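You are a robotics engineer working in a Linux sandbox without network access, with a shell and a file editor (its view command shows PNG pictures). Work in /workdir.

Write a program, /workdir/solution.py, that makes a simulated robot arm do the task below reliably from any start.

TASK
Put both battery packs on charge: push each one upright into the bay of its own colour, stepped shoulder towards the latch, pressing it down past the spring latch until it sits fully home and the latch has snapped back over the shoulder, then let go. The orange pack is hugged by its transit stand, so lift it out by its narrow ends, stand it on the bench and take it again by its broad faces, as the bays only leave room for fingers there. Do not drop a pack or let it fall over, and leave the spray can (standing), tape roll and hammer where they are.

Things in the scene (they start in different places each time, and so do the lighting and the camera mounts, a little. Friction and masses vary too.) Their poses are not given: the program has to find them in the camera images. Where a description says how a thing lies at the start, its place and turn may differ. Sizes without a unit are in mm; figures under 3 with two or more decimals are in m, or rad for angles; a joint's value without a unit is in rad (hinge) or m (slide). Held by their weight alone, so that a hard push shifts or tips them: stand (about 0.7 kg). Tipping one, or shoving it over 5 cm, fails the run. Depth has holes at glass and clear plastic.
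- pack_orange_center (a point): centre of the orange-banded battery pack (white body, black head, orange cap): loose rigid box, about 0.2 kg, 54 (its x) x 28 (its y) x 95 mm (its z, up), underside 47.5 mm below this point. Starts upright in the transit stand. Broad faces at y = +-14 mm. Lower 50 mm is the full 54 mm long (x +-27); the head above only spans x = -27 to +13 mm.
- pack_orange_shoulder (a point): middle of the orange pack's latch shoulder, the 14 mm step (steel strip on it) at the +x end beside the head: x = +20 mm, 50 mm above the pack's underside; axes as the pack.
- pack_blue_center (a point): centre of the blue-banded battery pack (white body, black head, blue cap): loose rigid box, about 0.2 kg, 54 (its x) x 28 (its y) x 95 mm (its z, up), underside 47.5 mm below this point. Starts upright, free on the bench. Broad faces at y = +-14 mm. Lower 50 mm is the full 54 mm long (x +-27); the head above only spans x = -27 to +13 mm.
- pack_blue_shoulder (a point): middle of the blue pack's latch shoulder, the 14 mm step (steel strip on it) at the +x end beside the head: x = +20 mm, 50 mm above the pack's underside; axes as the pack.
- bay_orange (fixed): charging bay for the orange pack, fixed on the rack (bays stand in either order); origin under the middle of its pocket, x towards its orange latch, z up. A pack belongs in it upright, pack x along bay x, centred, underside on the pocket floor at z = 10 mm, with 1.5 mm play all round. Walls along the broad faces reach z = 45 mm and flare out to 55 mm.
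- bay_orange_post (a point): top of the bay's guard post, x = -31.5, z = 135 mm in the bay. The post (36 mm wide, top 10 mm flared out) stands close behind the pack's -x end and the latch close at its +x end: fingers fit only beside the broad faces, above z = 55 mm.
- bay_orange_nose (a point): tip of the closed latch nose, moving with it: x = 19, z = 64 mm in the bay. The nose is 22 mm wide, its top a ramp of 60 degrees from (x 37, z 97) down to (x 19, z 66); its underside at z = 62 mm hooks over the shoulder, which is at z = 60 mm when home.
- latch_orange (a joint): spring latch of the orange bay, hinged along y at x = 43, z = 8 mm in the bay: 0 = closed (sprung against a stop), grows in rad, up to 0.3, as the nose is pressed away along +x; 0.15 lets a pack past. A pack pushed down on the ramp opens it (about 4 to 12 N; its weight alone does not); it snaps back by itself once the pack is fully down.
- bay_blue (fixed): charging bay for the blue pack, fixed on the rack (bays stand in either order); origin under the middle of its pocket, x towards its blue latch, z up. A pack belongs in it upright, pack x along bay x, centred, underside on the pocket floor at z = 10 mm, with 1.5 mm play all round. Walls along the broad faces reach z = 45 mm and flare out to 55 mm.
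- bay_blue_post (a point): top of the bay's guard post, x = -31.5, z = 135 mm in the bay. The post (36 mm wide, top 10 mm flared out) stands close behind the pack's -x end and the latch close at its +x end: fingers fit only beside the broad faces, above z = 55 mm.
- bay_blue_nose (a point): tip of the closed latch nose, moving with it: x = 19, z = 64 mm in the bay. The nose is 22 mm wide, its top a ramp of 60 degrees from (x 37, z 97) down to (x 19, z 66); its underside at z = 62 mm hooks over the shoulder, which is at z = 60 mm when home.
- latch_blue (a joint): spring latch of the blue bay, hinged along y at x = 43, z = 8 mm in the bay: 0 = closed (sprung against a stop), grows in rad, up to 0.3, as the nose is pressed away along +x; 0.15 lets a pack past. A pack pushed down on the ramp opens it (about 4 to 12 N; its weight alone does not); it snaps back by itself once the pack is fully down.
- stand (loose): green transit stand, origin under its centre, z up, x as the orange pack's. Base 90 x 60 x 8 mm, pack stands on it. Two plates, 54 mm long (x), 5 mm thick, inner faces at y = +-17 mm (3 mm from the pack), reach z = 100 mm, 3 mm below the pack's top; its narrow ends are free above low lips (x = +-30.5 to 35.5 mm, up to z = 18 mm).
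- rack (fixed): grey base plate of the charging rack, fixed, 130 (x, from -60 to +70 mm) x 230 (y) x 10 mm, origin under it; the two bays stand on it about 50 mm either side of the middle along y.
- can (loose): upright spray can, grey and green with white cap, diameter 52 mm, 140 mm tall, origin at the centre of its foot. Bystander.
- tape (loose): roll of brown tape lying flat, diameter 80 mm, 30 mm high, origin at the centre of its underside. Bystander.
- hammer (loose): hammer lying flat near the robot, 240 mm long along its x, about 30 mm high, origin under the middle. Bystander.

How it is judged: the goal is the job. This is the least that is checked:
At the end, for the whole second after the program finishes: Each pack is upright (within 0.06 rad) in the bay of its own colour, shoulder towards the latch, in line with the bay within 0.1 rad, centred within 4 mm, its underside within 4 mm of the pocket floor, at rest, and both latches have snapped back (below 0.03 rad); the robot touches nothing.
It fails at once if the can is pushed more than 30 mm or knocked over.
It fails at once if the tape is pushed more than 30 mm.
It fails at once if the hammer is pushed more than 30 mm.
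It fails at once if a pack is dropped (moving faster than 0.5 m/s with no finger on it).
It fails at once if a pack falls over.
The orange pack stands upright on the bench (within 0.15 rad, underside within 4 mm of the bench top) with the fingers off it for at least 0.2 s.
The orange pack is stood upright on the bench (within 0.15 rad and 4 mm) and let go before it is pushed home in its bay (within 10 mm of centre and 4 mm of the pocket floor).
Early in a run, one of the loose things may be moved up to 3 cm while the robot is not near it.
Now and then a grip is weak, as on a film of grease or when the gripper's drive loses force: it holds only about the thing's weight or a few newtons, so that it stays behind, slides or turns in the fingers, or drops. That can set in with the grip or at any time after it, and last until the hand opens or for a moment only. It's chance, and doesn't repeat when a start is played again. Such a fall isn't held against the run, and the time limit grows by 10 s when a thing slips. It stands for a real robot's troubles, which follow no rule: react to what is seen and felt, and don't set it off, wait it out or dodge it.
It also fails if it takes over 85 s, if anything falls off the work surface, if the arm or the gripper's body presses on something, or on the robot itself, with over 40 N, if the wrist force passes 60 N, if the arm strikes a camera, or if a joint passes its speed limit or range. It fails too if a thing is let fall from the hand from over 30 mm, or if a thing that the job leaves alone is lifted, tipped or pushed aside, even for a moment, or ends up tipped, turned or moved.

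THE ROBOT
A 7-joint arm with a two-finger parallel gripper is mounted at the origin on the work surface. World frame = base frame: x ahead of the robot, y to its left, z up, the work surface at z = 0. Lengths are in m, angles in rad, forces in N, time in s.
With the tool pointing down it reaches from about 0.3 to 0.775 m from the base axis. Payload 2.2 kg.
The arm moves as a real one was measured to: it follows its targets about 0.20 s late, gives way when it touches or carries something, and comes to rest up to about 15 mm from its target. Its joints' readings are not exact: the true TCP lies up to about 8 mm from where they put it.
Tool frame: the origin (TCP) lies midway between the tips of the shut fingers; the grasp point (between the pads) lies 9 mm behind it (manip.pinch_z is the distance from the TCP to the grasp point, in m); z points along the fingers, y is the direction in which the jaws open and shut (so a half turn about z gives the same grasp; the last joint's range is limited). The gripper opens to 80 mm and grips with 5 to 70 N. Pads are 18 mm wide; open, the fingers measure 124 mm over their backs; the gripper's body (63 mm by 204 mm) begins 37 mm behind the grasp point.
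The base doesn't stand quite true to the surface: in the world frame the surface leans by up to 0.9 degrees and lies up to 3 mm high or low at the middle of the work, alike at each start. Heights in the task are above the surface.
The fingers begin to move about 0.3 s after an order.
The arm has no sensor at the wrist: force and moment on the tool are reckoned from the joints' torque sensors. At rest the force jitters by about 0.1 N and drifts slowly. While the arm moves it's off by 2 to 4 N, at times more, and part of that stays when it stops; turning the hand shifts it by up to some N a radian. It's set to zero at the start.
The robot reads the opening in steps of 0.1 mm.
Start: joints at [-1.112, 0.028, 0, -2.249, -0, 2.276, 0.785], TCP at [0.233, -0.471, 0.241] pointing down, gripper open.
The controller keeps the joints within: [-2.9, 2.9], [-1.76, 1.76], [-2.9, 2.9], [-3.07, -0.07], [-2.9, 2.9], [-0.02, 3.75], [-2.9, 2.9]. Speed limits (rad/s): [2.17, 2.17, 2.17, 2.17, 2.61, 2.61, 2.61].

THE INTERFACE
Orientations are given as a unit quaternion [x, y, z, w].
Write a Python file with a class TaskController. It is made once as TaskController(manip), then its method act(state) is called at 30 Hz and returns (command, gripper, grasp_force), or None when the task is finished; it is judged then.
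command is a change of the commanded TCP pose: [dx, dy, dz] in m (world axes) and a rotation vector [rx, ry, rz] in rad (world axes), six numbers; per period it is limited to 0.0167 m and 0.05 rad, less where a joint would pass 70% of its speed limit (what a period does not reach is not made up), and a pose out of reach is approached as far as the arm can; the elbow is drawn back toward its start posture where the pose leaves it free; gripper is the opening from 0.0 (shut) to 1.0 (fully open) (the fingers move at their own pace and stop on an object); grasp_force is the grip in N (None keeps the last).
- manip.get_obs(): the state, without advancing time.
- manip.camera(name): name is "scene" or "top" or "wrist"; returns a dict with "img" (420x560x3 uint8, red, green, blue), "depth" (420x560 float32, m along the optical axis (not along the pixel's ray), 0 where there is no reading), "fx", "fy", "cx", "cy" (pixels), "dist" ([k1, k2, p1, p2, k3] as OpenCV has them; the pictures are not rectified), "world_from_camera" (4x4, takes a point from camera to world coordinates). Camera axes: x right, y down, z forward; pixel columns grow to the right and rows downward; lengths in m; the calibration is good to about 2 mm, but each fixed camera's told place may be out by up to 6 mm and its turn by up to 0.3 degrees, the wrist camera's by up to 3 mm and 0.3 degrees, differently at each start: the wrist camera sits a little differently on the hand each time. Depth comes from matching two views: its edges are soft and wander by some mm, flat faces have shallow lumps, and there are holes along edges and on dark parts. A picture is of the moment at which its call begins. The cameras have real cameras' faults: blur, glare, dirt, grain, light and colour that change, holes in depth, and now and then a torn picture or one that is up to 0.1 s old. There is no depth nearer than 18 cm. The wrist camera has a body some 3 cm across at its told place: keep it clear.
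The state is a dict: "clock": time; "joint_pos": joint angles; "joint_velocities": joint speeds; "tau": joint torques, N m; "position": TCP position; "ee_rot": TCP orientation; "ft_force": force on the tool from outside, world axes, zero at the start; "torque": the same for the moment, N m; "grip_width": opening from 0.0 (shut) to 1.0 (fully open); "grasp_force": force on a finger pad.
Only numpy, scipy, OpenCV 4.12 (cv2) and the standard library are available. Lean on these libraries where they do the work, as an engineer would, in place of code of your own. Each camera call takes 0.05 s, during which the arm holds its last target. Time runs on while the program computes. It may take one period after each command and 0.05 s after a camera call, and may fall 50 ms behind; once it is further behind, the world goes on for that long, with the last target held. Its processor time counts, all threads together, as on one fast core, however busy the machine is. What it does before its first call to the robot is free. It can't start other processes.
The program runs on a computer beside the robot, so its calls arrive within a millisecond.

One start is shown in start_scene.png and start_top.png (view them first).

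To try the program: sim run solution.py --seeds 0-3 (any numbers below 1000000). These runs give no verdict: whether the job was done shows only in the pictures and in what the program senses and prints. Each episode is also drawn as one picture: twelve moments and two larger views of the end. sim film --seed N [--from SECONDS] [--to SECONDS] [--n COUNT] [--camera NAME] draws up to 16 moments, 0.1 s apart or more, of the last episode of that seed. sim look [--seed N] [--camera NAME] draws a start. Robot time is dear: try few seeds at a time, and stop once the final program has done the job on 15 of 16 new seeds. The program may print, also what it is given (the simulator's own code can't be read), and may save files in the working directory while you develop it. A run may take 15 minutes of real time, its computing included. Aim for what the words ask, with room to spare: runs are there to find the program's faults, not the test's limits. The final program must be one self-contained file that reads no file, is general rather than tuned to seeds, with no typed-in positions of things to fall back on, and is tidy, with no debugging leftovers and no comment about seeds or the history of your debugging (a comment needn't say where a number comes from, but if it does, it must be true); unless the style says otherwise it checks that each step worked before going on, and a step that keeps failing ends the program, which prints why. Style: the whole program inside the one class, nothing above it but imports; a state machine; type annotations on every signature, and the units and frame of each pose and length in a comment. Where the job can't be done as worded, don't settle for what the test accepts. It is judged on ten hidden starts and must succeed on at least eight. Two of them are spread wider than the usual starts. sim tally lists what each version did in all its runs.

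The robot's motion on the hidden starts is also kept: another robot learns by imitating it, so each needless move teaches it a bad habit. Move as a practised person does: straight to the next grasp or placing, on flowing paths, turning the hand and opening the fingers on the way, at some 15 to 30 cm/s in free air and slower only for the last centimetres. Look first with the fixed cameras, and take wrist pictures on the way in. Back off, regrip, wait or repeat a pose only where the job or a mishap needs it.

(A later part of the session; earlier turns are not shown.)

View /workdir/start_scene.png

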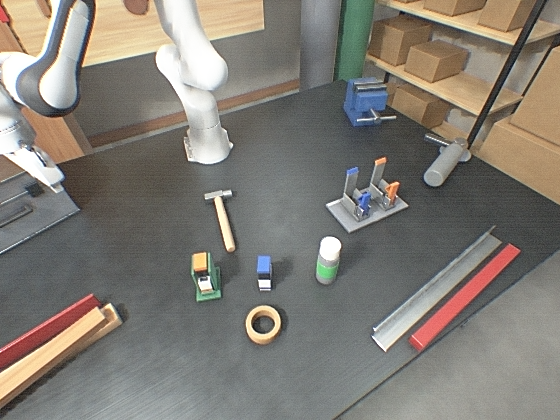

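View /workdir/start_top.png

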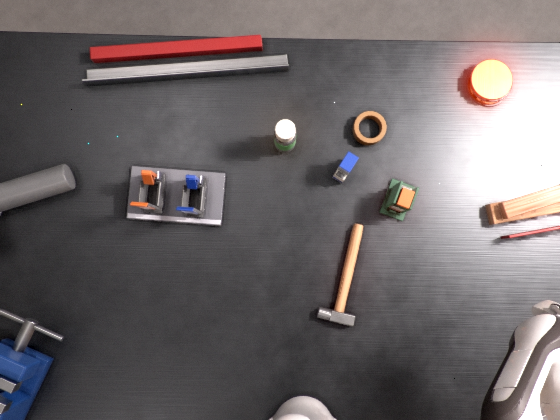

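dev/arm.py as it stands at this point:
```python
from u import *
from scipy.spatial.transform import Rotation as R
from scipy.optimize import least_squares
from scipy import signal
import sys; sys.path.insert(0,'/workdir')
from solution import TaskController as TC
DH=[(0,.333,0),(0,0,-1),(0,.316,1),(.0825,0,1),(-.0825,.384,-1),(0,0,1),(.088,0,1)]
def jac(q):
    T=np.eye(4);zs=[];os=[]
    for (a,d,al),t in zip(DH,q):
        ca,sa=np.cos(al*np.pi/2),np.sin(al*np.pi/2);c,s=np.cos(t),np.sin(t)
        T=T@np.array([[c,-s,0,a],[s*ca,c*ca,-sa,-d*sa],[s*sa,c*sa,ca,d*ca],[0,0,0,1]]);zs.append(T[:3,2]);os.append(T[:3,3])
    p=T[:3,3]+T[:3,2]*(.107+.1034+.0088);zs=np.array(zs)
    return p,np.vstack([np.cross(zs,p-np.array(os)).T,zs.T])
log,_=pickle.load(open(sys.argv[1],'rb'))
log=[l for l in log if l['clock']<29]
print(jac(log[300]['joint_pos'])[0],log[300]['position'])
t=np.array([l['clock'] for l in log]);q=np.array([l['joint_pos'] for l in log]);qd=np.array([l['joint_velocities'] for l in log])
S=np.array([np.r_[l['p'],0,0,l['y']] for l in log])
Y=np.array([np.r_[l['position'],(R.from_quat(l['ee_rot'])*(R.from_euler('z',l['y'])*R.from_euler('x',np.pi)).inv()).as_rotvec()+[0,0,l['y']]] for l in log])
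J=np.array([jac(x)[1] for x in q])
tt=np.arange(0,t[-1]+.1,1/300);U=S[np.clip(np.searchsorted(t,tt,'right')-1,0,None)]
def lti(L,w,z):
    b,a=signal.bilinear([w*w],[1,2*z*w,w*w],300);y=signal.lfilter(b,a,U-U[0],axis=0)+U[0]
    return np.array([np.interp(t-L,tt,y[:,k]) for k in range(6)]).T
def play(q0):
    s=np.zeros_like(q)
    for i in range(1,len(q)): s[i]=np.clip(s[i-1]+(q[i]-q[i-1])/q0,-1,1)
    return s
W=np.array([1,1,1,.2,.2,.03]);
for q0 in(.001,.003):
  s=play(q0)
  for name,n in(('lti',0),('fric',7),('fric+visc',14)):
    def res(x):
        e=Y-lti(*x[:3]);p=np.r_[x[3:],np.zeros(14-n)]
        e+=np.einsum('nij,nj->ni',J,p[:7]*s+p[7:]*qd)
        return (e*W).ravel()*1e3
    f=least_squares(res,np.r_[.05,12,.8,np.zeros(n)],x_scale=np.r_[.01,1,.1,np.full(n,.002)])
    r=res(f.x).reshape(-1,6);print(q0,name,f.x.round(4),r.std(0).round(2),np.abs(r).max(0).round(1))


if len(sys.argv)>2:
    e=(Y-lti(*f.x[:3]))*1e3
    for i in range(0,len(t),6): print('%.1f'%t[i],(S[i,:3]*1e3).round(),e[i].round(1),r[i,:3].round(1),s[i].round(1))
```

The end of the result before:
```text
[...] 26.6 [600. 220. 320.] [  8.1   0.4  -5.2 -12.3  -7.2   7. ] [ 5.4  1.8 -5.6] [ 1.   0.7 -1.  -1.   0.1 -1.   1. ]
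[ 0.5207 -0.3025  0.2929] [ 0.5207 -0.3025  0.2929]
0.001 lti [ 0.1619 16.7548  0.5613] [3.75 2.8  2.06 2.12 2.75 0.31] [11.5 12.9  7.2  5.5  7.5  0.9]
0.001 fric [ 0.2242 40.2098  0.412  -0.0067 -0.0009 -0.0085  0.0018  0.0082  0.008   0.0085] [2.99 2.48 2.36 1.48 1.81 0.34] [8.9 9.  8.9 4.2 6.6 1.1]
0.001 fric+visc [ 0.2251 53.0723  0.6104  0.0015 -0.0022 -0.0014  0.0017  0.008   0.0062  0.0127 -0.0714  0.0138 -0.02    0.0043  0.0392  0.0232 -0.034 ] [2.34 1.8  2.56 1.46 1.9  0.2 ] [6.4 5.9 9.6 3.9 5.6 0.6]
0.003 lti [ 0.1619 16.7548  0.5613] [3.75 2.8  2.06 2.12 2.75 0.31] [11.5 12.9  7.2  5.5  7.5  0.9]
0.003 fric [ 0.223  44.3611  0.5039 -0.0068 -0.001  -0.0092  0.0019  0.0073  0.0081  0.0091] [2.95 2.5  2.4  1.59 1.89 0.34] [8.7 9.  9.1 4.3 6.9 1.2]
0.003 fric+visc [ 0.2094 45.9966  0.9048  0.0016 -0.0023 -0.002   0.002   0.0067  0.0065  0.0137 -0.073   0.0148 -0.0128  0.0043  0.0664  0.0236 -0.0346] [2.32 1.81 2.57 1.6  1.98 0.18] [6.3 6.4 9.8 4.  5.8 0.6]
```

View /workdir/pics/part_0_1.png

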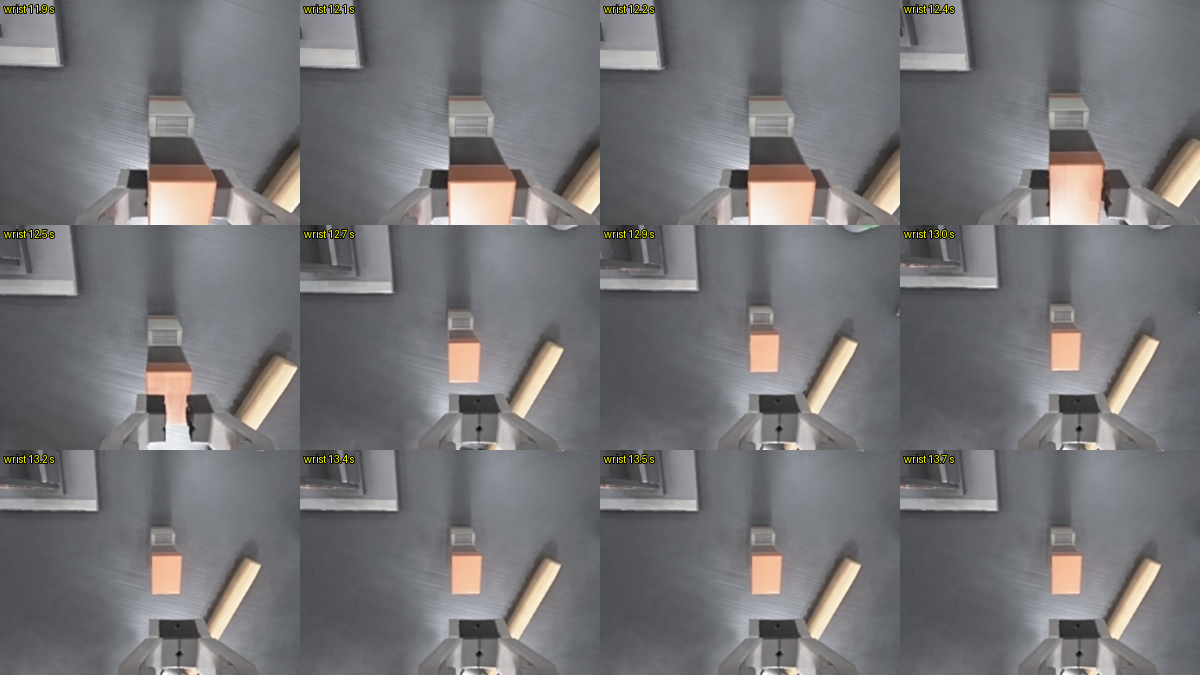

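```bash
cd /workdir; sed -n '1,/^tt=/p' dev/arm.py > dev/arm2.py; cat >> dev/arm2.py <<'E'
E_=S-Y
Uq=q+np.einsum('nij,nj->ni',np.linalg.pinv(J),E_)
v=np.gradient(q,t,axis=0);a=np.gradient(v,t,axis=0)
for j in range(7):
    out=[]
    for L in np.arange(.02,.2,.01):
        u=np.interp(t-L,t,Uq[:,j]);m=np.abs(v[:,j])>.02
        A=np.c_[np.sign(v[:,j]),v[:,j],a[:,j],np.ones(len(t))][m];c=np.linalg.lstsq(A,(u-q[:,j])[m],rcond=None)[0]
        out.append(((A@c-(u-q[:,j])[m]).std(),L,c))
    print(j+1,min(out,key=lambda o:o[0]),out[8])
# tangential direction
tg=np.c_[-Y[:,1],Y[:,0]];r=np.hypot(*tg.T);th=np.arctan2(Y[:,1],Y[:,0]);uth=np.arctan2(S[:,1],S[:,0]);v=np.gradient(th,t);a=np.gradient(v,t);m=np.abs(v)>.02
for L in(.06,.1,.14):
    A=np.c_[np.sign(v),v,a,np.ones(len(t))][m];y=(np.interp(t-L,t,uth)-th)[m];c=np.linalg.lstsq(A,y,rcond=None)[0];print(L,c,(A@c-y).std())
E
python3 dev/arm2.py data/id0.pkl
```

```text
[ 0.5207 -0.3025  0.2929] [ 0.5207 -0.3025  0.2929]
1 (np.float64(0.005137570904470618), np.float64(0.049999999999999996), array([-0.0007,  0.1201,  0.0073, -0.0007])) (np.float64(0.005169404141321683), np.float64(0.09999999999999999), array([-0.0007,  0.0713,  0.0036, -0.0007]))
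2 (np.float64(0.012200082181963976), np.float64(0.18999999999999997), array([ 0.0026,  0.1126,  0.0035, -0.0083])) (np.float64(0.012971698547599924), np.float64(0.09999999999999999), array([ 0.0038,  0.1939,  0.0154, -0.0082]))
3 (np.float64(0.005132961463932858), np.float64(0.02), array([0.0011, 0.2101, 0.0022, 0.0065])) (np.float64(0.005230670371270171), np.float64(0.09999999999999999), array([ 0.0017,  0.124 , -0.0088,  0.0067]))
4 (np.float64(0.017524384302692212), np.float64(0.13999999999999999), array([ 0.003 ,  0.1634, -0.0024, -0.0068])) (np.float64(0.017587565830547124), np.float64(0.09999999999999999), array([ 0.0033,  0.2026,  0.0024, -0.0066]))
5 (np.float64(0.005830561629479013), np.float64(0.18999999999999997), array([ 0.0139,  0.0846, -0.0198, -0.0004])) (np.float64(0.006410908447381778), np.float64(0.09999999999999999), array([ 0.0141,  0.1958, -0.0106, -0.0003]))
6 (np.float64(0.0066771364024180895), np.float64(0.03), array([0.0281, 0.1629, 0.0153, 0.0012])) (np.float64(0.00699114796422292), np.float64(0.09999999999999999), array([0.0257, 0.1089, 0.0059, 0.0009]))
7 (np.float64(0.007532049155814904), np.float64(0.18999999999999997), array([ 0.0267,  0.0275, -0.008 , -0.0004])) (np.float64(0.00774827708929785), np.float64(0.09999999999999999), array([ 0.0259,  0.1203, -0.0006, -0.0005]))
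0.06 [0.0004 0.1383 0.0159 0.0044] 0.0036845483405998883
0.1 [0.0002 0.1027 0.0108 0.0036] 0.0037881297011388574
0.14 [0.     0.0657 0.0072 0.0031] 0.0039260597015194935
```

```bash
cd /workdir; sed -n '1,/^tt=/p' dev/arm.py > dev/arm2.py; cat >> dev/arm2.py <<'E'
Sd=np.array([np.interp(t-.2,t,S[:,k]) for k in range(6)]).T
Eq=np.einsum('nij,nj->ni',np.linalg.pinv(J),Sd-Y)
V=np.einsum('nij,nj->ni',np.linalg.pinv(J),np.gradient(Sd,t,axis=0));Aq=np.gradient(V,t,axis=0)
s=np.zeros_like(V)
for i in range(1,len(t)): s[i]=np.clip(s[i-1]+V[i]/30/.002,-1,1)
for j in range(7):
    A=np.c_[s[:,j],V[:,j],Aq[:,j],np.ones(len(t))];c=np.linalg.lstsq(A,Eq[:,j],rcond=None)[0]
    print(j+1,c,Eq[:,j].std().round(4),(A@c-Eq[:,j]).std().round(4))
W=np.array([1,1,1,.15,.15,.03])
for cols in([s],[s,V],[s,V,Aq]):
    A=np.concatenate([J*c[:,None,:] for c in cols],2)*W[:,None];y=(Sd-Y)*W
    c=np.linalg.lstsq(A.reshape(-1,A.shape[2]),y.ravel(),rcond=None)[0];r=(y-A@c)*1e3
    print(c.reshape(-1,7),(y*1e3).std(0).round(2),r.std(0).round(2),np.abs(r).max(0).round(1))
for i in range(0,len(t),6): print('%.1f'%t[i],(Sd[i,:3]*1e3).round(),(y[i]*1e3).round(1),r[i].round(1))
E
python3 dev/arm2.py data/id0.pkl
```

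```text
[ 0.5207 -0.3025  0.2929] [ 0.5207 -0.3025  0.2929]
1 [ 0.0032  0.0052 -0.0063  0.0005] 0.0041 0.0028
2 [ 0.0032  0.0958 -0.0055 -0.0037] 0.0236 0.0102
3 [ 0.0007  0.0117  0.0061 -0.001 ] 0.0041 0.0038
4 [ 0.0076  0.0811 -0.0113  0.0015] 0.0264 0.0136
5 [ 0.0105  0.0617 -0.0245  0.0034] 0.0141 0.0086
6 [ 0.0121  0.04   -0.0081  0.0006] 0.0237 0.0152
7 [ 0.0088  0.0395 -0.0088  0.0015] 0.0212 0.0104
[[0.0016 0.0024 0.0012 0.0052 0.0106 0.0051 0.0133]] [4.93 3.03 4.59 1.59 2.07 0.52] [4.98 2.63 3.53 1.09 2.24 0.39] [16.9 10.  14.8  3.3  5.6  1. ]
[[ 0.001  -0.002   0.0002 -0.0002  0.0108 -0.0022  0.008 ]
 [-0.0146  0.081   0.0395  0.0706 -0.008   0.1023  0.0391]] [4.93 3.03 4.59 1.59 2.07 0.52] [2.31 1.69 2.31 1.04 2.   0.28] [7.7 5.5 8.2 3.  5.4 0.6]
[[ 0.001  -0.0019  0.0004 -0.0001  0.0103 -0.002   0.008 ]
 [-0.0066  0.0808  0.0291  0.0705 -0.0085  0.1017  0.0363]
 [ 0.0026 -0.0018  0.0017 -0.0033 -0.023  -0.007  -0.0075]] [4.93 3.03 4.59 1.59 2.07 0.52] [2.16 1.61 2.32 0.95 1.97 0.26] [7.7 6.7 9.  2.8 5.4 0.6]
0.0 [ 232. -471.  240.] [ 0.   0.   0.  -0.2 -0.1 -0. ] [ 0.   0.   0.  -0.2 -0.1 -0. ]
0.2 [ 232. -471.  240.] [ 0.   0.   0.  -0.2 -0.1 -0. ] [-0.3 -0.1 -0.  -0.2 -0.1 -0.1]
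0.4 [ 238. -468.  241.] [ 2.1  1.5  1.1 -0.2 -0.1 -0.2] [-0.2  0.5  1.  -0.1 -0.1 -0.2]
0.6 [ 259. -455.  246.] [ 4.1  4.   5.5 -0.3 -0.  -0.4] [ 1.3  1.9  4.1 -0.1 -0.4 -0.3]
0.8 [ 301. -430.  255.] [ 3.2  4.5  9.4  0.1  0.4 -0.6] [ 0.1  2.5  7.4  0.2 -0.7 -0.2]
1.0 [ 356. -397.  266.] [ 2.9  2.3  8.1  0.5  1.  -0.7] [-1.9  1.9  4.3  0.4  0.2  0. ]
1.2 [ 416. -362.  278.] [ 5.5 -3.1  2.6  0.8  2.1 -0.7] [-0.7 -1.5 -0.6  0.3  1.3  0.2]
1.4 [ 467. -331.  289.] [ 7.4 -6.8 -0.   0.2  3.  -0.7] [ 1.7 -3.4 -2.7  0.2  2.1  0.3]
1.6 [ 503. -310.  296.] [ 7.2 -6.9  0.9 -0.3  3.  -0.6] [ 3.9 -2.9 -1.4  0.7  1.9  0.1]
1.8 [ 518. -301.  300.] [ 4.5 -5.9  2.4 -1.   2.7 -0.5] [ 3.7 -3.1  0.5  0.7  2.  -0.2]
2.0 [ 520. -300.  300.] [ 2.1 -4.5  3.1 -1.3  2.4 -0.4] [ 2.  -3.6  1.8  0.2  2.3 -0.3]
2.2 [ 520. -300.  300.] [ 2.5 -2.5  3.1 -1.2  2.2 -0.3] [ 2.4 -1.6  1.8  0.3  2.  -0.2]
2.4 [ 520. -300.  300.] [ 2.4 -2.3  3.  -0.9  2.  -0.3] [ 2.3 -1.4  1.7  0.6  1.9 -0.2]
2.6 [ 520. -300.  298.] [ 2.4 -2.4  2.  -0.9  1.6 -0.3] [ 3.2 -2.5  3.5 -0.3  0.7 -0.2]
2.8 [ 520. -300.  273.] [ 2.1 -2.2 -6.5 -2.   0.1 -0.3] [ 1.  -1.5  5.2 -1.1  0.7 -0.2]
3.0 [ 520. -300.  227.] [ 1.4 -1.9 -8.5 -3.  -0.2 -0.3] [-1.   0.   8.3 -1.5  1.5 -0.1]
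3.2 [ 520. -300.  186.] [ 2.1 -2.2 -2.9 -3.8 -1.  -0.2] [-0.2  0.1  8.1 -1.7  0.4 -0.2]
3.4 [ 520. -300.  170.] [ 1.6 -2.2  3.  -4.1 -1.3 -0.2] [ 1.1 -1.   3.7 -2.5 -1.3 -0.3]
3.6 [ 520. -300.  170.] [ 0.9 -1.9  3.7 -3.6 -1.1 -0.3] [ 1.2 -1.4  2.7 -2.6 -1.7 -0.3]
3.8 [ 520. -300.  170.] [ 0.8 -1.7  3.7 -3.2 -1.2 -0.3] [ 1.2 -1.2  2.7 -2.2 -1.8 -0.3]
4.0 [ 520. -300.  170.] [ 0.9 -1.4  3.9 -2.9 -1.4 -0.3] [ 1.3 -0.9  2.8 -1.9 -1.9 -0.3]
4.2 [ 520. -300.  173.] [ 0.7 -1.1  6.1 -2.5 -1.3 -0.3] [ 0.  -0.1  2.8 -1.2 -1.1 -0.3]
4.4 [ 520. -300.  205.] [-2.2  1.3 16.1 -0.9 -0.  -0.3] [-0.8 -0.2  0.5 -1.8 -0.6 -0.4]
4.6 [ 520. -300.  257.] [-3.6  3.5 16.2  0.7  0.1 -0.3] [ 0.   0.5 -1.3 -1.7 -1.8 -0.3]
4.8 [ 520. -300.  294.] [-1.7  3.   6.1  2.3  0.6 -0.3] [ 0.3  0.5 -1.2 -0.2 -0.6 -0.3]
5.0 [ 520. -300.  300.] [ 0.   1.9  1.1  2.6  0.5 -0.3] [-0.8  1.1  2.2  1.4  1.2 -0.4]
5.2 [ 520. -300.  300.] [ 0.7  2.   1.7  2.4  0.1 -0.3] [-0.2  1.2  2.7  1.2  0.7 -0.3]
5.4 [ 520. -300.  300.] [ 0.7  2.   1.7  2.4  0.  -0.2] [-0.1  1.2  2.8  1.2  0.7 -0.3]
5.6 [ 520. -300.  300.] [ 0.7  1.9  1.5  2.4  0.  -0.2] [ 0.2  1.   2.7  1.1  0.5 -0.3]
5.8 [ 520. -300.  295.] [ 0.8  1.8 -0.4  2.1 -0.5 -0.2] [ 0.5  1.1  0.9  1.2  0.1 -0.3]
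6.0 [ 520. -300.  284.] [ 2.1  1.  -2.6  1.1 -2.2 -0.2] [ 1.7  1.3  1.3  1.  -1.7 -0.2]
6.2 [ 520. -300.  266.] [ 2.2  0.8 -3.5  0.6 -2.7 -0.2] [ 2.   2.4  2.8  1.8 -2.5 -0.2]
6.4 [ 520. -300.  243.] [ 2.1  0.6 -3.1  0.3 -2.8 -0.3] [ 1.7  2.6  4.5  1.8 -2.4 -0.2]
6.6 [ 520. -300.  219.] [ 2.2  0.4 -2.7  0.1 -2.8 -0.3] [ 1.6  2.3  5.   1.5 -2.4 -0.2]
6.8 [ 520. -300.  197.] [ 2.3  0.2 -2.1 -0.2 -2.7 -0.3] [ 1.8  1.9  4.2  1.3 -2.4 -0.2]
7.0 [ 520. -300.  181.] [ 2.3  0.1 -1.3 -0.3 -2.7 -0.3] [ 2.   1.6  2.6  1.  -2.6 -0.3]
7.2 [ 520. -300.  172.] [ 2.1  0.2 -0.6 -0.4 -2.7 -0.3] [ 2.1  1.4  0.5  0.9 -2.9 -0.3]
7.4 [ 520. -300.  170.] [ 1.8  0.4 -0.3 -0.3 -2.7 -0.3] [ 2.2  1.3 -1.1  0.8 -3.1 -0.3]
7.6 [ 520. -300.  170.] [ 1.7  0.5 -0.4 -0.2 -2.6 -0.3] [ 2.2  1.3 -1.4  0.8 -3.2 -0.3]
7.8 [ 520. -300.  170.] [ 1.7  0.6 -0.4 -0.1 -2.7 -0.3] [ 2.2  1.4 -1.4  0.9 -3.2 -0.3]
8.0 [ 520. -300.  170.] [ 1.7  0.6 -0.4 -0.  -2.7 -0.3] [ 2.3  1.4 -1.4  1.  -3.2 -0.3]
8.2 [ 520. -300.  170.] [ 1.7  0.6  0.   0.  -2.7 -0.3] [ 2.1  1.6 -1.1  1.1 -3.2 -0.3]
8.4 [ 520. -300.  175.] [ 1.7  0.6  4.2  0.  -2.7 -0.3] [ 2.   1.3  2.6  0.8 -3.1 -0.3]
8.6 [ 520. -300.  186.] [ 0.3  1.5  9.8  0.8 -1.5 -0.3] [ 0.8  1.5  5.5  0.8 -1.9 -0.2]
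8.8 [ 520. -300.  204.] [-1.2  2.6 11.4  1.5 -0.4 -0.2] [-0.6  1.4  4.9  0.5 -0.6 -0.2]
9.0 [ 520. -300.  227.] [-1.5  2.9 10.5  1.8 -0.2 -0.2] [-0.6  1.3  2.8  0.4 -0.5 -0.2]
9.2 [ 520. -300.  251.] [-1.3  2.8  9.4  2.1 -0.2 -0.2] [-0.3  1.1  1.9  0.5 -0.6 -0.2]
9.4 [ 520. -300.  273.] [-1.   2.7  8.5  2.2 -0.2 -0.1] [-0.2  1.   2.5  0.6 -0.5 -0.2]
9.6 [ 520. -300.  289.] [-0.7  2.5  7.7  2.3 -0.2 -0.1] [-0.4  1.   4.1  0.7 -0.3 -0.2]
9.8 [ 520. -300.  298.] [-0.6  2.5  7.1  2.3 -0.2 -0.1] [-0.9  1.2  6.1  0.9  0.  -0.2]
10.0 [ 520. -300.  300.] [-0.7  2.5  7.1  2.3 -0.3 -0.1] [-1.5  1.5  7.9  1.1  0.2 -0.2]
10.2 [ 520. -300.  300.] [-0.6  2.4  7.1  2.3 -0.4 -0.1] [-1.5  1.5  8.2  1.1  0.2 -0.2]
10.4 [ 520. -300.  300.] [-0.6  2.4  7.1  2.3 -0.4 -0.1] [-1.6  1.3  8.   1.1  0.2 -0.2]
10.6 [ 518. -296.  300.] [-3.   4.2  7.   2.2 -0.5  0.1] [-2.4  0.6  6.7  1.1 -0.1  0. ]
10.8 [ 511. -279.  300.] [-8.4  9.   6.7  1.9 -1.2  0.4] [-4.5  3.2  5.   1.9 -0.6 -0. ]
11.0 [ 498. -244.  300.] [-12.3  10.9   6.5   1.   -3.2   0.7] [-4.1  4.1  4.   2.5 -2.8 -0.2]
11.2 [ 478. -196.  300.] [-15.4   9.9   4.5   0.4  -4.9   0.9] [-4.8  1.1  2.2  0.8 -3.8 -0. ]
11.4 [ 456. -141.  300.] [-16.6   7.4   3.    0.5  -5.4   1. ] [-4.7  0.1  1.5  0.8 -4.7  0. ]
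11.6 [435. -87. 300.] [-14.5   4.5   2.1   1.   -5.6   1. ] [-3.8 -0.3  1.5  0.8 -5.3  0.2]
11.8 [417. -43. 300.] [-10.5   2.8   1.6   1.7  -5.2   1. ] [-3.1 -0.2  1.6  0.7 -5.1  0.4]
12.0 [406. -14. 300.] [-6.4  2.3  1.3  2.2 -4.4  0.8] [-3.   0.2  1.7  0.6 -4.2  0.5]
12.2 [401.  -2. 300.] [-3.2  1.9  1.2  2.7 -3.9  0.6] [-2.5 -0.   1.9  0.9 -3.9  0.4]
12.4 [400.   0. 300.] [-1.8  0.8  1.5  2.7 -3.7  0.4] [-2.3 -1.3  2.   1.3 -3.6  0.3]
12.6 [400.   0. 300.] [-1.6  1.1  1.6  2.  -3.6  0.4] [-2.1 -0.9  2.2  0.7 -3.5  0.3]
12.8 [400.   0. 300.] [-1.6  0.7  1.6  1.4 -3.4  0.4] [-1.5 -1.4  2.1  0.  -3.8  0.3]
13.0 [400.   0. 289.] [-0.8  0.4 -2.5  1.  -2.2  0.4] [-1.  -1.5  4.2 -0.3 -2.1  0.3]
13.2 [400.   0. 251.] [ 1.   0.  -9.3  0.7 -0.8  0.3] [-2.  -0.7  6.2 -0.2  1.3  0.6]
13.4 [400.   0. 204.] [ 3.  -0.3 -9.6 -0.2 -1.   0.2] [-1.6  0.8  5.4  0.6  2.3  0.3]
13.6 [400.   0. 175.] [ 3.9 -0.6 -4.1 -1.  -2.2  0.2] [0.5 0.5 1.3 0.2 0.2 0.2]
13.8 [400.   0. 170.] [ 3.1 -0.6  1.7 -1.3 -2.8  0.2] [ 3.1  0.3  1.  -0.4 -2.9  0.2]
14.0 [400.   0. 170.] [ 2.6 -0.8  1.6 -1.4 -2.6  0.1] [ 2.7  0.1  1.  -0.5 -2.6  0.1]
14.2 [400.   0. 170.] [ 2.5 -0.8  1.6 -1.4 -2.5  0.1] [ 2.6  0.   0.9 -0.5 -2.5  0.1]
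14.4 [400.   0. 170.] [ 2.5 -0.8  1.5 -1.3 -2.5  0.1] [ 2.6 -0.   0.9 -0.5 -2.5 -0.2]
14.6 [400.   0. 170.] [ 2.5 -1.5  1.5 -0.8 -2.5  0.5] [ 2.5 -1.   0.8 -0.1 -2.5  0.1]
14.8 [400.   0. 170.] [ 2.5 -1.8  1.4 -0.6 -2.5  0.8] [ 2.4 -0.9  0.7  0.  -2.4  0.1]
15.0 [400.   0. 170.] [ 2.5 -1.5  1.3 -0.5 -2.5  1.1] [ 2.2 -0.2  0.6  0.1 -2.3  0. ]
15.2 [400.   0. 170.] [ 2.4 -1.4  1.3 -0.5 -2.5  1.4] [ 1.9  0.1  0.4  0.2 -2.1  0. ]
15.4 [400.   0. 170.] [ 2.4 -1.4  1.2 -0.5 -2.5  1.5] [ 1.7  0.2  0.3  0.2 -1.9 -0. ]
15.6 [400.   0. 170.] [ 2.3 -1.4  1.2 -0.6 -2.4  1.6] [ 1.6  0.1  0.3  0.2 -1.9 -0. ]
15.8 [400.   0. 170.] [ 2.3 -1.4  1.2 -0.7 -2.4  1.4] [ 1.6 -0.3  0.3  0.2 -1.8  0. ]
16.0 [400.   0. 170.] [ 2.2 -1.5  1.2 -0.8 -2.3  1.1] [ 1.5 -0.8  0.3  0.1 -1.7  0.1]
16.2 [400.   0. 170.] [ 2.2 -1.5  1.2 -0.8 -2.3  0.8] [ 1.5 -1.1  0.3  0.  -1.7  0.2]
16.4 [400.   0. 170.] [ 2.2 -1.5  1.2 -0.8 -2.3  0.6] [ 1.5 -1.2  0.3 -0.  -1.7  0.1]
16.6 [400.   0. 170.] [ 2.2 -1.5  1.2 -0.8 -2.3  0.6] [ 1.5 -1.2  0.3 -0.  -1.7  0.1]
16.8 [400.   0. 170.] [ 2.2 -1.5  1.2 -0.8 -2.3  0.6] [ 0.9 -1.2  0.3 -0.1 -1.3  0.1]
17.0 [400.   0. 181.] [ 0.5 -1.5  8.2 -0.9 -1.4  0.6] [ 0.4 -1.4  0.4 -0.3 -1.   0.3]
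17.2 [400.   0. 219.] [-3.2 -1.8 17.  -1.2 -1.6  0.6] [ 1.  -1.2  1.4 -0.3 -3.9  0.6]
17.4 [400.   0. 266.] [-5.8 -2.  14.7 -1.6 -0.5  0.5] [-0.  -0.7  0.4 -0.4 -4.1  0.6]
17.6 [400.   0. 295.] [-3.9 -2.2  6.9 -1.9  1.2  0.5] [-0.9 -0.5  1.4 -0.6 -1.1  0.6]
17.8 [400.   0. 300.] [-1.6 -2.5  3.  -2.   1.6  0.5] [-2.  -0.8  3.7 -0.6  1.5  0.6]
18.0 [400.   0. 300.] [-1.2 -2.7  3.2 -1.9  1.3  0.5] [-1.4 -1.   3.9 -0.4  1.3  0.5]
18.2 [403.   3. 300.] [ 1.3 -1.5  3.1 -1.6  1.3  0. ] [-0.2 -2.9  3.3 -1.6  1.3  0.1]
18.4 [414.  16. 300.] [ 6.9  3.1  1.4 -0.1  1.6 -0.4] [ 2.1 -0.8  2.7 -0.5  1.  -0.2]
18.6 [437.  41. 300.] [12.1  8.1 -1.2  1.8  1.7 -0.7] [3.1 1.2 0.9 0.3 0.8 0. ]
18.8 [469.  76. 300.] [15.6 10.4 -3.2  2.5  2.  -1. ] [ 3.4  0.4 -0.4 -0.6  0.7  0.3]
19.0 [506. 117. 300.] [16.6  9.4 -3.6  1.3  3.  -1.1] [ 2.3  1.3 -0.8  0.1  2.   0.1]
19.2 [542. 156. 300.] [16.1  6.8 -2.2 -1.5  3.4 -1.1] [ 2.1  1.7  0.4 -1.5  2.6  0.2]
19.4 [572. 189. 300.] [14.6  5.7 -0.3 -2.5  2.4 -1. ] [ 3.   4.   1.2 -1.4  2.1  0.1]
19.6 [591. 210. 300.] [11.9  3.   1.8 -2.9  1.4 -0.9] [ 4.4  3.3  1.6 -1.4  1.8 -0. ]
19.8 [599. 219. 300.] [ 7.8  1.   3.4 -3.1  0.6 -0.6] [ 4.7  1.9  2.  -1.7  1.6 -0.2]
20.0 [600. 220. 300.] [ 4.2  0.6  3.7 -2.9  0.4 -0.4] [ 3.5  1.1  2.3 -1.8  1.4 -0.4]
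20.2 [600. 220. 300.] [ 3.2  1.2  2.9 -2.5  0.5 -0.4] [ 2.5  1.7  1.6 -1.4  1.5 -0.3]
20.4 [600. 220. 300.] [ 3.   1.3  2.8 -2.1  0.6 -0.4] [ 2.3  1.8  1.4 -1.   1.6 -0.3]
20.6 [600. 220. 299.] [ 3.   1.5  2.5 -1.8  0.6 -0.4] [ 2.8  2.1  2.  -0.6  1.2 -0.3]
20.8 [600. 220. 292.] [ 3.2  1.8 -0.5 -1.2 -0.3 -0.3] [ 2.8  2.3  2.5 -0.1  0.3 -0.3]
21.0 [600. 220. 273.] [ 2.5  1.6 -4.2 -0.6 -1.9 -0.3] [ 1.3  1.9  2.6  0.2 -0.8 -0.3]
21.2 [600. 220. 247.] [ 1.6  1.3 -4.  -0.6 -2.4 -0.3] [-0.1  1.4  4.8  0.  -0.9 -0.3]
21.4 [600. 220. 221.] [ 1.6  1.2 -2.3 -0.6 -2.8 -0.3] [-0.3  1.4  5.7  0.  -1.2 -0.3]
21.6 [600. 220. 201.] [ 1.7  1.2 -0.9 -0.6 -2.9 -0.3] [ 0.2  1.5  4.   0.2 -1.6 -0.3]
21.8 [600. 220. 191.] [ 1.5  1.2  0.2 -0.5 -2.9 -0.3] [ 0.7  1.8  1.   0.5 -2.  -0.3]
22.0 [600. 220. 190.] [ 1.1  1.2  0.3 -0.3 -2.7 -0.3] [ 1.   2.  -0.8  0.8 -2.2 -0.3]
22.2 [600. 220. 190.] [ 1.   1.2  0.3 -0.1 -2.5 -0.3] [ 0.8  2.  -0.8  1.1 -2.1 -0.3]
22.4 [600. 220. 190.] [ 0.9  1.4  0.4  0.1 -2.4 -0.3] [ 0.7  2.2 -0.7  1.3 -2.  -0.3]
22.6 [600. 220. 190.] [ 0.9  1.5  0.5  0.3 -2.4 -0.3] [ 0.3  2.2 -0.6  1.4 -1.6 -0.3]
22.8 [600. 220. 201.] [-0.3  1.2  8.2  0.2 -1.5 -0.3] [-0.4  1.4  1.1  0.8 -1.1 -0.3]
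23.0 [600. 220. 239.] [-3.5  0.6 16.5  0.2  0.1 -0.3] [-0.5  0.3  1.1 -0.2 -1.7 -0.3]
23.2 [600. 220. 286.] [-4.1  1.  12.3  0.5  1.2 -0.3] [ 0.1  1.  -1.9  0.2 -1.7 -0.4]
23.4 [600. 220. 315.] [-2.2  1.8  4.5  0.7  2.2 -0.3] [ 0.4  1.  -0.9 -0.1  0.  -0.4]
23.6 [600. 220. 320.] [-1.3  2.2  2.2  1.   2.  -0.3] [-1.1  0.5  3.3 -0.4  1.5 -0.4]
23.8 [600. 220. 320.] [-1.   2.5  2.4  1.2  1.8 -0.3] [-0.8  0.9  3.5 -0.2  1.3 -0.4]
24.0 [600. 220. 320.] [-1.   2.6  2.4  1.3  1.8 -0.3] [-0.7  1.   3.5 -0.1  1.3 -0.4]
24.2 [600. 220. 320.] [-1.   2.7  2.4  1.3  1.8 -0.3] [-0.8  1.   3.5 -0.   1.3 -0.4]
24.4 [604. 220. 320.] [ 1.9  3.4  2.3  1.4  1.9 -0.2] [-1.1  1.6  2.7  0.2  1.4 -0.3]
24.6 [610. 220. 320.] [ 3.6  4.2  2.4  1.5  2.  -0.1] [ 3.4  3.4  1.   0.2  2.1 -0.2]
24.8 [610. 220. 320.] [ 2.2  4.   3.2  1.5  1.9 -0.1] [ 2.1  3.2  1.9  0.3  2.  -0.2]
25.0 [610. 220. 320.] [ 2.1  3.7  3.   1.5  1.9 -0.1] [ 1.9  2.9  1.7  0.3  2.  -0.2]
25.2 [610. 220. 320.] [ 2.1  3.3  2.8  1.5  1.9 -0.1] [ 2.5  1.2  2.   0.   1.9 -0.3]
25.4 [610. 229. 320.] [ 2.5  6.3  2.5  1.3  1.9 -0.4] [0.7 6.7 0.9 1.7 2.5 0.1]
25.6 [610. 230. 320.] [ 2.5  3.3  2.9  1.3  1.8 -0.5] [ 2.3  2.7  1.5  1.4  2.5 -0.3]
25.8 [610. 230. 320.] [ 2.   3.9  3.   1.3  1.8 -0.5] [ 1.8  3.3  1.6  1.4  2.5 -0.3]
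26.0 [610. 230. 320.] [ 1.9  4.2  2.8  1.3  1.8 -0.5] [ 1.7  3.5  1.4  1.4  2.5 -0.3]
26.2 [606. 226. 320.] [-2.4  1.8  3.   1.4  1.7 -0.4] [ 1.7  3.7  1.9  1.1  1.9 -0.6]
26.4 [600. 220. 320.] [-8.4 -0.7  4.9  1.8  1.2 -0.2] [-7.7 -1.1  6.4  1.   0.3 -0.3]
26.6 [600. 220. 320.] [-8.1 -0.4  5.2  1.8  1.1 -0.2] [-7.5 -0.7  6.6  1.   0.1 -0.3]
```

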